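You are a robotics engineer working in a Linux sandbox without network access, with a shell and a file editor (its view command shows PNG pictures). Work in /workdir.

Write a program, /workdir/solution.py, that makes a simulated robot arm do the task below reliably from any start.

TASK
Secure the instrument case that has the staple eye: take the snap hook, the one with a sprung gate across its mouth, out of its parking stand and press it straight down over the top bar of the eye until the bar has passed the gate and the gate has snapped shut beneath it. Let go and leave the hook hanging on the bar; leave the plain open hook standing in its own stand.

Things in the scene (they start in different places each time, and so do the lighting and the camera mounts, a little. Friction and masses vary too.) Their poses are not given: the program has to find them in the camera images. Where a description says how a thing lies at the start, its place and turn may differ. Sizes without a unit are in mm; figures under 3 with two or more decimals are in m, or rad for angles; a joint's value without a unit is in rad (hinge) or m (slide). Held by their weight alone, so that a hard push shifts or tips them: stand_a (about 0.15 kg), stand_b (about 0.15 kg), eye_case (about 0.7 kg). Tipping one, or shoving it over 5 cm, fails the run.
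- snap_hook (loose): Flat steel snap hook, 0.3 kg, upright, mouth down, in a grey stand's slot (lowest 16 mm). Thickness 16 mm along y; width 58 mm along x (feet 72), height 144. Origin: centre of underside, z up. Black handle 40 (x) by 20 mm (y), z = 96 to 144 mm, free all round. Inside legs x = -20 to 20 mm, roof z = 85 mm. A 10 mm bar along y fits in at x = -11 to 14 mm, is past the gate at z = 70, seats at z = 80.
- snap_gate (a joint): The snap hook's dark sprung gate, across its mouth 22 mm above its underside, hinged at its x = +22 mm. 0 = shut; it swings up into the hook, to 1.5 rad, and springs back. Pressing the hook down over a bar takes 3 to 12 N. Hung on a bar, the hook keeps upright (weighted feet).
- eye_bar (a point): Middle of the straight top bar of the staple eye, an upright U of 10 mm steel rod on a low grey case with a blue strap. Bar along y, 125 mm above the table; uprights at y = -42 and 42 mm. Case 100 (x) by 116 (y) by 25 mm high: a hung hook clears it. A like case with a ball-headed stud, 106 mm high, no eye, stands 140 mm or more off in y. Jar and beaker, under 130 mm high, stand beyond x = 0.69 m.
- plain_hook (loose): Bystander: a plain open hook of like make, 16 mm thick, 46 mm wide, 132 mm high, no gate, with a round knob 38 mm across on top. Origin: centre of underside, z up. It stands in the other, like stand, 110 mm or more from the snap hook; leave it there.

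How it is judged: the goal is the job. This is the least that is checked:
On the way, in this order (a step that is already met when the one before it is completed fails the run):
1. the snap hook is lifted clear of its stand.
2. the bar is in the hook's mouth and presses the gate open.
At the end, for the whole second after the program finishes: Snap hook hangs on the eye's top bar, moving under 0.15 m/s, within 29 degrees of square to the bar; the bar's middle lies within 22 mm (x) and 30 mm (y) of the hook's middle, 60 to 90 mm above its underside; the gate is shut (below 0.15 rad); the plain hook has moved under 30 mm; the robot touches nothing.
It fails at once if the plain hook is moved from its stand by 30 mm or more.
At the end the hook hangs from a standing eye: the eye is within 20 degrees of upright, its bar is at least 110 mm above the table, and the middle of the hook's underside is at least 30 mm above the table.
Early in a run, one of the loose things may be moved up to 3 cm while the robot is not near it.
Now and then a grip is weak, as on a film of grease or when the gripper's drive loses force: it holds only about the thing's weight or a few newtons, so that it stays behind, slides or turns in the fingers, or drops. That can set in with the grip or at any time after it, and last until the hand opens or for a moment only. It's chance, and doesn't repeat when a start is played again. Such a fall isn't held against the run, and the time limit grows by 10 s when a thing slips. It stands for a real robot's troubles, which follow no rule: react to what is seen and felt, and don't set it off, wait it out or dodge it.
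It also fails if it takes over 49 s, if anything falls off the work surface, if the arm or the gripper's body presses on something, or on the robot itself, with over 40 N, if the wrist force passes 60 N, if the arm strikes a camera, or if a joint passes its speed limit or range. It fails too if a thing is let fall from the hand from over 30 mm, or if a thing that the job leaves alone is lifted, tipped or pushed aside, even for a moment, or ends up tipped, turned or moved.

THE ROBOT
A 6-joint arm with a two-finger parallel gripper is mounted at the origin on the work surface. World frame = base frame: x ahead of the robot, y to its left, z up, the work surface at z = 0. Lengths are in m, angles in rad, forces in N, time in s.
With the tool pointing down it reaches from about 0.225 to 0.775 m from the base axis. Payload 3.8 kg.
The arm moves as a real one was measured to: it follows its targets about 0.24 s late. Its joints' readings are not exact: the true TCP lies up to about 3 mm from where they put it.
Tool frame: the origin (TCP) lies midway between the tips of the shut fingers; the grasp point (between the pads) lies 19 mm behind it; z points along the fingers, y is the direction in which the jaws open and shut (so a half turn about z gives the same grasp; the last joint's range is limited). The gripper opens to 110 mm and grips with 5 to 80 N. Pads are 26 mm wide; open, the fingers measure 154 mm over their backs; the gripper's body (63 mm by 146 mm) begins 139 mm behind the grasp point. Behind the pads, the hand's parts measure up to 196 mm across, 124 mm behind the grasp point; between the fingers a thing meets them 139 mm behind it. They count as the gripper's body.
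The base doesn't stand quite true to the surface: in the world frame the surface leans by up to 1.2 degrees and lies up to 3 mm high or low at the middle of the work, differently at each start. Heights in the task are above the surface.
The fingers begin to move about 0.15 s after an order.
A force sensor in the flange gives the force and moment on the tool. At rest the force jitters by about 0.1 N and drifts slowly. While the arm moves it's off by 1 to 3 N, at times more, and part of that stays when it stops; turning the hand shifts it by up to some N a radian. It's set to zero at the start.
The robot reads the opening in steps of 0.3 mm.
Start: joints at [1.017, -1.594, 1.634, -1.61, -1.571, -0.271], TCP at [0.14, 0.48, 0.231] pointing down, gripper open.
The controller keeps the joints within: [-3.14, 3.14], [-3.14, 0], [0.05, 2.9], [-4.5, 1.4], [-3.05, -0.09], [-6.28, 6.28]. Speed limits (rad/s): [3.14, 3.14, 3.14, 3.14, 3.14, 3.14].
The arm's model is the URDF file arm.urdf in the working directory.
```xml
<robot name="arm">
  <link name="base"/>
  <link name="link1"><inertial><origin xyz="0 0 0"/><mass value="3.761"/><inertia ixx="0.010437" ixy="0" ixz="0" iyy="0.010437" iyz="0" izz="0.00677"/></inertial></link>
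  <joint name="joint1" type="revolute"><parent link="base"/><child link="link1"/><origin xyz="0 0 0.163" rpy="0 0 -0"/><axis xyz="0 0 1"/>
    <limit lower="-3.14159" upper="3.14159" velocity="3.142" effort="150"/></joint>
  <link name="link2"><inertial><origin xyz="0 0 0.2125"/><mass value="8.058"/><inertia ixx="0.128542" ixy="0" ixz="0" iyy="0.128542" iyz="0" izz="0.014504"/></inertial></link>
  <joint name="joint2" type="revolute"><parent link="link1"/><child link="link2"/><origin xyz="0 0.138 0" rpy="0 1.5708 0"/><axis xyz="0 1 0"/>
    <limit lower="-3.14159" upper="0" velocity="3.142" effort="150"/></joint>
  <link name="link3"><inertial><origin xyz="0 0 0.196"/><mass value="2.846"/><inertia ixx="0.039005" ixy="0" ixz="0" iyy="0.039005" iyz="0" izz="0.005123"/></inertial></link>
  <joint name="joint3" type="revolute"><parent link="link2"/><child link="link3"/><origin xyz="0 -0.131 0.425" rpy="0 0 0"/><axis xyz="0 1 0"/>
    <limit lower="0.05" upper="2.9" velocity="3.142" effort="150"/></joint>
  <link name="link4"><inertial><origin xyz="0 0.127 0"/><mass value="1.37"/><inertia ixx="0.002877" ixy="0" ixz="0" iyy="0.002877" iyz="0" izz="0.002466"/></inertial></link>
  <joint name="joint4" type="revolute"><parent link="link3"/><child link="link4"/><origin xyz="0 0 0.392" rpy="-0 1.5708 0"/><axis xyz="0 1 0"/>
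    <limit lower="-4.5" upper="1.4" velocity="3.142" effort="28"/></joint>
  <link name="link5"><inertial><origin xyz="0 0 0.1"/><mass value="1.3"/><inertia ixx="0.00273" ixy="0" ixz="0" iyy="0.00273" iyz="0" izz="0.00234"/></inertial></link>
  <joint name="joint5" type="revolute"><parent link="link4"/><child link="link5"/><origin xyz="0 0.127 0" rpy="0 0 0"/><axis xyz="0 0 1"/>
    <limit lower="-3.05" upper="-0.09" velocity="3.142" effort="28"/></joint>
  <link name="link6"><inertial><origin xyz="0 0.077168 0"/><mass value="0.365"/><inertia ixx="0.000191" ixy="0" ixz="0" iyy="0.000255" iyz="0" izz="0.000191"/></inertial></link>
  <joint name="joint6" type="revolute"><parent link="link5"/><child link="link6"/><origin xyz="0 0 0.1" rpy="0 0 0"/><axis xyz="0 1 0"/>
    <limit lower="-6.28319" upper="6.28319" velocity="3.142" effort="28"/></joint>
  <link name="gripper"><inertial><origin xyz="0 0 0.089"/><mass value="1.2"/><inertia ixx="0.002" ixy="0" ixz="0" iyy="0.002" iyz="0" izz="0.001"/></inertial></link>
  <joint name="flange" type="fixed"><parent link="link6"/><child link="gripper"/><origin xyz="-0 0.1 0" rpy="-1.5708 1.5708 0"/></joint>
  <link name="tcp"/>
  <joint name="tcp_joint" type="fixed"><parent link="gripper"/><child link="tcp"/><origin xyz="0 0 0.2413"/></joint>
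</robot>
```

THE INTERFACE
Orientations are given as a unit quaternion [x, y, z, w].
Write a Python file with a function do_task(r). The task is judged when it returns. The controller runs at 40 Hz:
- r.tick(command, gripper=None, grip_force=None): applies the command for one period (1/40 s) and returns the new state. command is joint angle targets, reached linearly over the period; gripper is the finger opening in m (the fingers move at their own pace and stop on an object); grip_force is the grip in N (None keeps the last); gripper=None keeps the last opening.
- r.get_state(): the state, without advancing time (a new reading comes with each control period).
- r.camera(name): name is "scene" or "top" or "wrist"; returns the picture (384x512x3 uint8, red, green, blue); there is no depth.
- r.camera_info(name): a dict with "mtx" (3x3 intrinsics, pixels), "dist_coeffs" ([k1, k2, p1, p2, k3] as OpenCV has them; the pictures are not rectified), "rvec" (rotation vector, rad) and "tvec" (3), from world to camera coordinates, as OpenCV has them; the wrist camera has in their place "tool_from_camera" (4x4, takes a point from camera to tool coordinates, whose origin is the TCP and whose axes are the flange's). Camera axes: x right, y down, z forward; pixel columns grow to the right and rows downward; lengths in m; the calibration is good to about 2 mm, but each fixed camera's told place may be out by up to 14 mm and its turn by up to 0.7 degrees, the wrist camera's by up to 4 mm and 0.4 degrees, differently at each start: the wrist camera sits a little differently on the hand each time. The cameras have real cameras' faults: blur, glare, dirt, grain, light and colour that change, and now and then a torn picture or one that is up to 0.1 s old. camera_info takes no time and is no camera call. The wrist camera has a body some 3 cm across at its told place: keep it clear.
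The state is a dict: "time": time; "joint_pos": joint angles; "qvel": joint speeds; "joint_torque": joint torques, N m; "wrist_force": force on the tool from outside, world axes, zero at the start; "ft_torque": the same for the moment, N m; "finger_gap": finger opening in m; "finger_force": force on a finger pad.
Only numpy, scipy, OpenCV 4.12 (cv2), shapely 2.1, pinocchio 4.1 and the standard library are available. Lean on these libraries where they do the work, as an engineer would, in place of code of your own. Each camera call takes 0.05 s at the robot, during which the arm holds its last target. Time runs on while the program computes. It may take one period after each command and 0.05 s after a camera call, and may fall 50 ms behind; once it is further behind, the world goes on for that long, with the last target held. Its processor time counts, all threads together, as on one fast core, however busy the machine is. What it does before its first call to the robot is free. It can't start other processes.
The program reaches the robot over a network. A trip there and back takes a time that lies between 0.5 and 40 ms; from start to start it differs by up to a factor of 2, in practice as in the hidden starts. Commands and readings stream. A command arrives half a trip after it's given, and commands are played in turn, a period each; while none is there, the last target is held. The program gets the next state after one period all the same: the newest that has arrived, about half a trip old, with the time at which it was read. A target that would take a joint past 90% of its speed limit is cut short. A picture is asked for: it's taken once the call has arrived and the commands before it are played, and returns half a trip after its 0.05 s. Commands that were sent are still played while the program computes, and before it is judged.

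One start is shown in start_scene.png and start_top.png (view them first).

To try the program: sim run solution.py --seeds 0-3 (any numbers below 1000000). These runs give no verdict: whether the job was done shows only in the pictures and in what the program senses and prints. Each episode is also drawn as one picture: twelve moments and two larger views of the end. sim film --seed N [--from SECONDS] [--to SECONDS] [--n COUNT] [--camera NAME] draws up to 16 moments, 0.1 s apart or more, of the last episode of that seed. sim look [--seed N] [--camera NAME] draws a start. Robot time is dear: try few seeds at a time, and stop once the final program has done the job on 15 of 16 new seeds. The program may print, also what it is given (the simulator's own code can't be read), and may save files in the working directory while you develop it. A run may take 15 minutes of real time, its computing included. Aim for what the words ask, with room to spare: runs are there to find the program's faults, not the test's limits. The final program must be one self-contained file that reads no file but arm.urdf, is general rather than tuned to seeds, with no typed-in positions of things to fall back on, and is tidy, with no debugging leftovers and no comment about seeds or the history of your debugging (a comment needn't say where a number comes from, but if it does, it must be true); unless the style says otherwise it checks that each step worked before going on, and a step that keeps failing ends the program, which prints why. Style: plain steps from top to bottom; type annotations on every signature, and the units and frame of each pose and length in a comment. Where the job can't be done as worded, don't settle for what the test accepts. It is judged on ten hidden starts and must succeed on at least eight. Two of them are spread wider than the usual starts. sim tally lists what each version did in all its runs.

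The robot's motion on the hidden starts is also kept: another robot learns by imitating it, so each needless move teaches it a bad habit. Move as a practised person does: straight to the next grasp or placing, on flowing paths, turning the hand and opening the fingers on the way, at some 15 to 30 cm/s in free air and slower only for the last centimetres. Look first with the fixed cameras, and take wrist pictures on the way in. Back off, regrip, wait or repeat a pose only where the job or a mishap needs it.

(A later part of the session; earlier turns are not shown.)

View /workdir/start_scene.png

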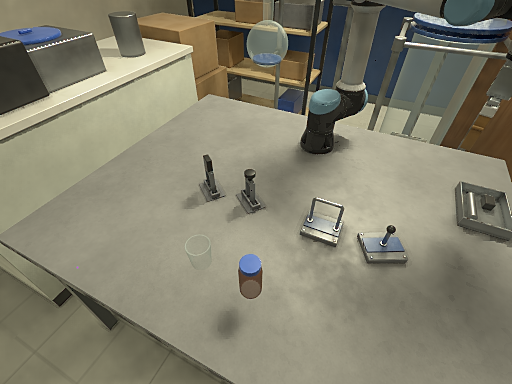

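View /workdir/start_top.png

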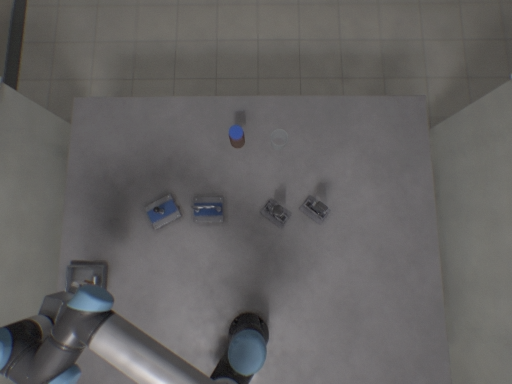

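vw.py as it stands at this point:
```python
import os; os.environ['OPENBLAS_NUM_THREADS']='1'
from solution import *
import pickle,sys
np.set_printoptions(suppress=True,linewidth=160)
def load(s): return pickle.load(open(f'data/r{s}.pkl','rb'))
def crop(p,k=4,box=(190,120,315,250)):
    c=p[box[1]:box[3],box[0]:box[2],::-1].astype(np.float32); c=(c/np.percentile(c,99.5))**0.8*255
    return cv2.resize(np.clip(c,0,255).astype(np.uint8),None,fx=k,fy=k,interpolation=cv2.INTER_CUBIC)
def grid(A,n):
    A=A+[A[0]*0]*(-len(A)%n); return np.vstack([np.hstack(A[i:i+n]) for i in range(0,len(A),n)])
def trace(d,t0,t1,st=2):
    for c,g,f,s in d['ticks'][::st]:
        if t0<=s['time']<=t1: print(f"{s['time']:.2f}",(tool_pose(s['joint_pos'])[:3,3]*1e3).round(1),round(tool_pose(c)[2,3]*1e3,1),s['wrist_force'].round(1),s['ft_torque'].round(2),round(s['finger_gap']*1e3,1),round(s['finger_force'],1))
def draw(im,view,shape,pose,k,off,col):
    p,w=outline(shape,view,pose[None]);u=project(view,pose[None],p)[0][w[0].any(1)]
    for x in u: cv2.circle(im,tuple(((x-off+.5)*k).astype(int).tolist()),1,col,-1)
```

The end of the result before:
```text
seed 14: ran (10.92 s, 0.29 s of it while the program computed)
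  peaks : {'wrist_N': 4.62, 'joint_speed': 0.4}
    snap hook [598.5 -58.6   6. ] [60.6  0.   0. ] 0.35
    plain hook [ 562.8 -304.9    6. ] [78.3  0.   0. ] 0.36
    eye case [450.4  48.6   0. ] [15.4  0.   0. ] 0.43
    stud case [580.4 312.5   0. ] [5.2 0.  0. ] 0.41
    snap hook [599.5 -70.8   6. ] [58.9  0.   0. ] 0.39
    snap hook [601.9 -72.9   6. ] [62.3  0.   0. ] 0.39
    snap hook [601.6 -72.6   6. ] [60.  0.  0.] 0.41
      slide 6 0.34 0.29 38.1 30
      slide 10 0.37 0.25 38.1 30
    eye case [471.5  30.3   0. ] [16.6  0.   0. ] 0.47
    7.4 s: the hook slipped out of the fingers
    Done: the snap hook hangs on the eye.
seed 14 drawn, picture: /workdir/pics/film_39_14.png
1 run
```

View /workdir/pics/film_39_14.png

```bash
cd /workdir; python -c "
from vw import *
d=load(14);P=d['pics']
cv2.imwrite('m1.png',grid([crop(p[1],4,(190,110,315,260)) for p in P[5:]],3));trace(d,5.2,7.6,4)"
```

View /workdir/m1.png

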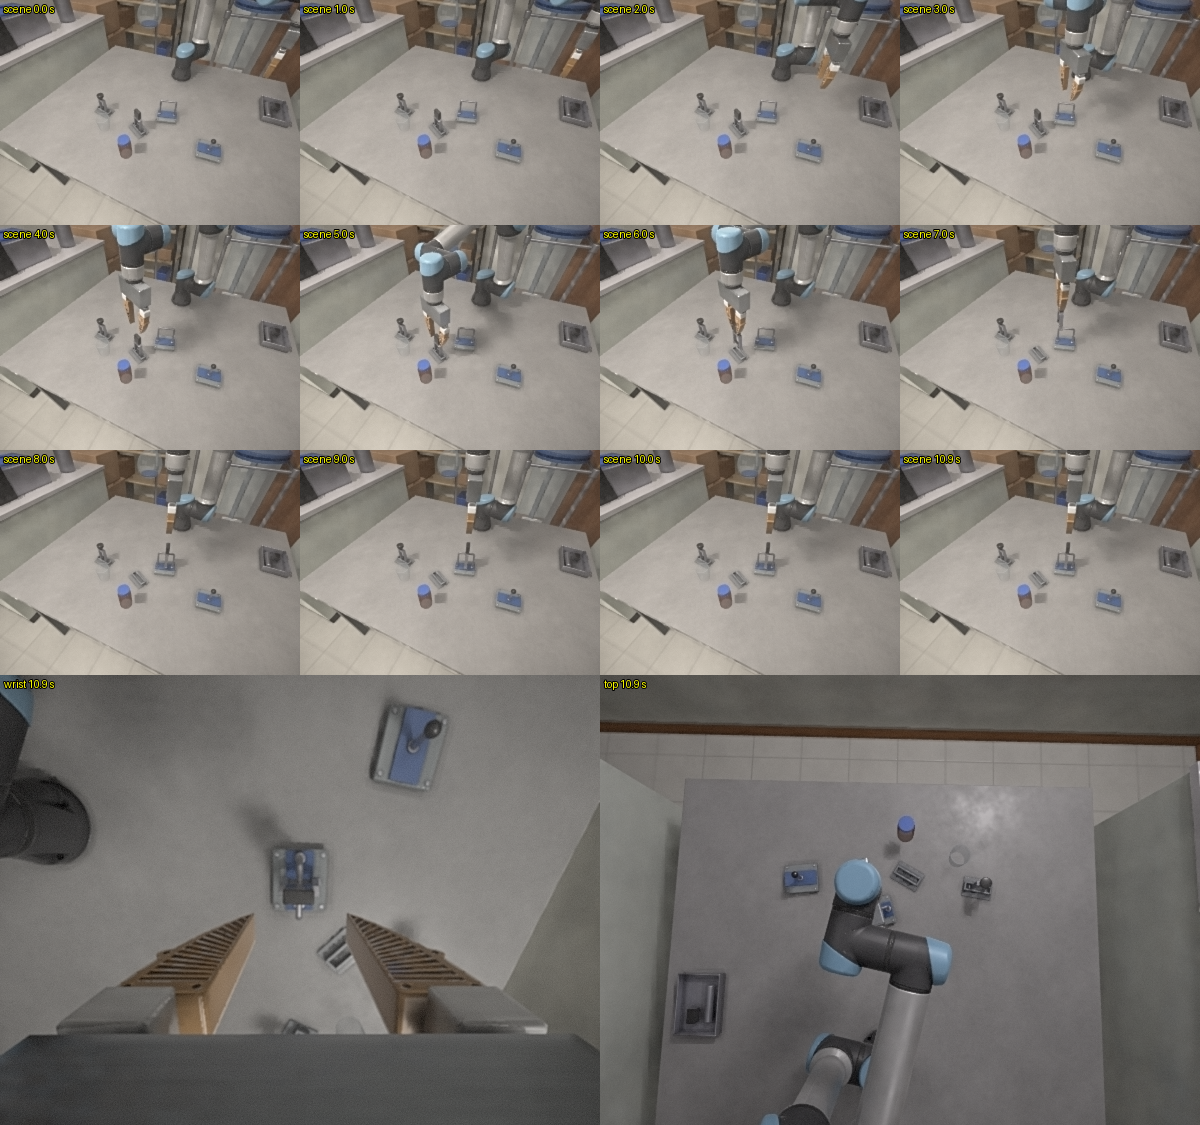

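```text
5.28 [601.8 -72.7 113.5] 113.1 [0.4 0.7 3.6] [-0.06  0.16  0.03] 38.1 30.0
5.38 [601.8 -72.8 113.5] 116.1 [ 0.5 -0.1  2.4] [-0.06  0.18  0.05] 38.1 30.0
5.48 [601.5 -72.6 113.9] 125.3 [ 0.8 -0.2 -4.7] [ 0.01 -0.02 -0.03] 38.1 30.0
5.58 [601.3 -72.5 117.6] 141.5 [ 1.4  0.6 -5.6] [-0.02 -0.01 -0.  ] 38.1 30.0
5.68 [601.3 -72.6 126.4] 162.5 [ 0.6 -0.3 -5.2] [ 0.    0.   -0.02] 38.1 30.0
5.78 [601.6 -72.6 140.6] 184.5 [-0.7  0.2 -5. ] [-0.   -0.03  0.  ] 38.1 30.0
5.88 [601.9 -72.7 158.8] 206.5 [ 0.   0.9 -4.9] [-0.01 -0.02 -0.01] 38.1 30.0
5.98 [602.2 -72.8 179. ] 228.5 [ 0.7 -0.1 -4.7] [-0.02 -0.01 -0.01] 38.1 30.0
6.13 [602.4 -72.9 208.7] 248.8 [ 1.   0.8 -4.3] [-0.03 -0.04 -0.01] 38.1 30.0
6.23 [602.  -72.7 225.8] 263.5 [ 1.9  0.6 -4.7] [-0.04 -0.05 -0.02] 38.1 30.0
6.33 [600.7 -71.6 242.4] 271.1 [ 0.4 -0.3 -4.2] [-0.1  -0.14 -0.01] 38.1 30.0
6.43 [596.6 -68.4 255.8] 273.0 [ 2.1 -0.1 -3. ] [-0.17 -0.17 -0.01] 38.1 30.0
6.53 [588.6 -62.  264.3] 273.0 [ 2.3  0.3 -2.7] [-0.14 -0.2   0.01] 38.1 30.0
6.63 [576.2 -51.8 269. ] 273.0 [ 1.6 -0.1 -4.1] [-0.13 -0.18  0.01] 38.1 30.0
6.73 [559.9 -38.3 271.4] 273.0 [ 1.3  0.4 -3.6] [-0.09 -0.11 -0.01] 38.1 30.0
6.83 [540.8 -22.6 272.7] 273.0 [ 0.4  0.1 -4.8] [-0.03 -0.08 -0.01] 38.1 30.0
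6.98 [510.9   2.  273.4] 273.1 [-1.4  2.  -3.7] [ 0.29  0.3  -0.02] 37.5 75.0
7.08 [494.8  14.8 273.5] 274.9 [ 0.3  0.4 -4.5] [ 0.06  0.1  -0.02] 37.5 75.0
7.18 [481.6  25.4 274.2] 279.1 [ 0.3 -0.4 -0.9] [ 0.13  0.16 -0.03] 45.0 0.0
7.28 [473.6  31.4 276.2] 282.4 [ 0.2  0.6 -0.8] [ 0.11  0.15 -0.01] 46.0 0.0
7.38 [471.   33.  278.8] 283.0 [-0.   0.7 -0. ] [0.04 0.06 0.  ] 19.9 0.0
7.48 [470.7  32.8 280.9] 283.0 [ 0.4  0.3 -0.4] [0.01 0.02 0.  ] 2.6 0.0
7.58 [470.7  32.5 282. ] 283.0 [ 0.4  0.3 -0.7] [-0.02  0.01 -0.01] 10.1 0.0
```

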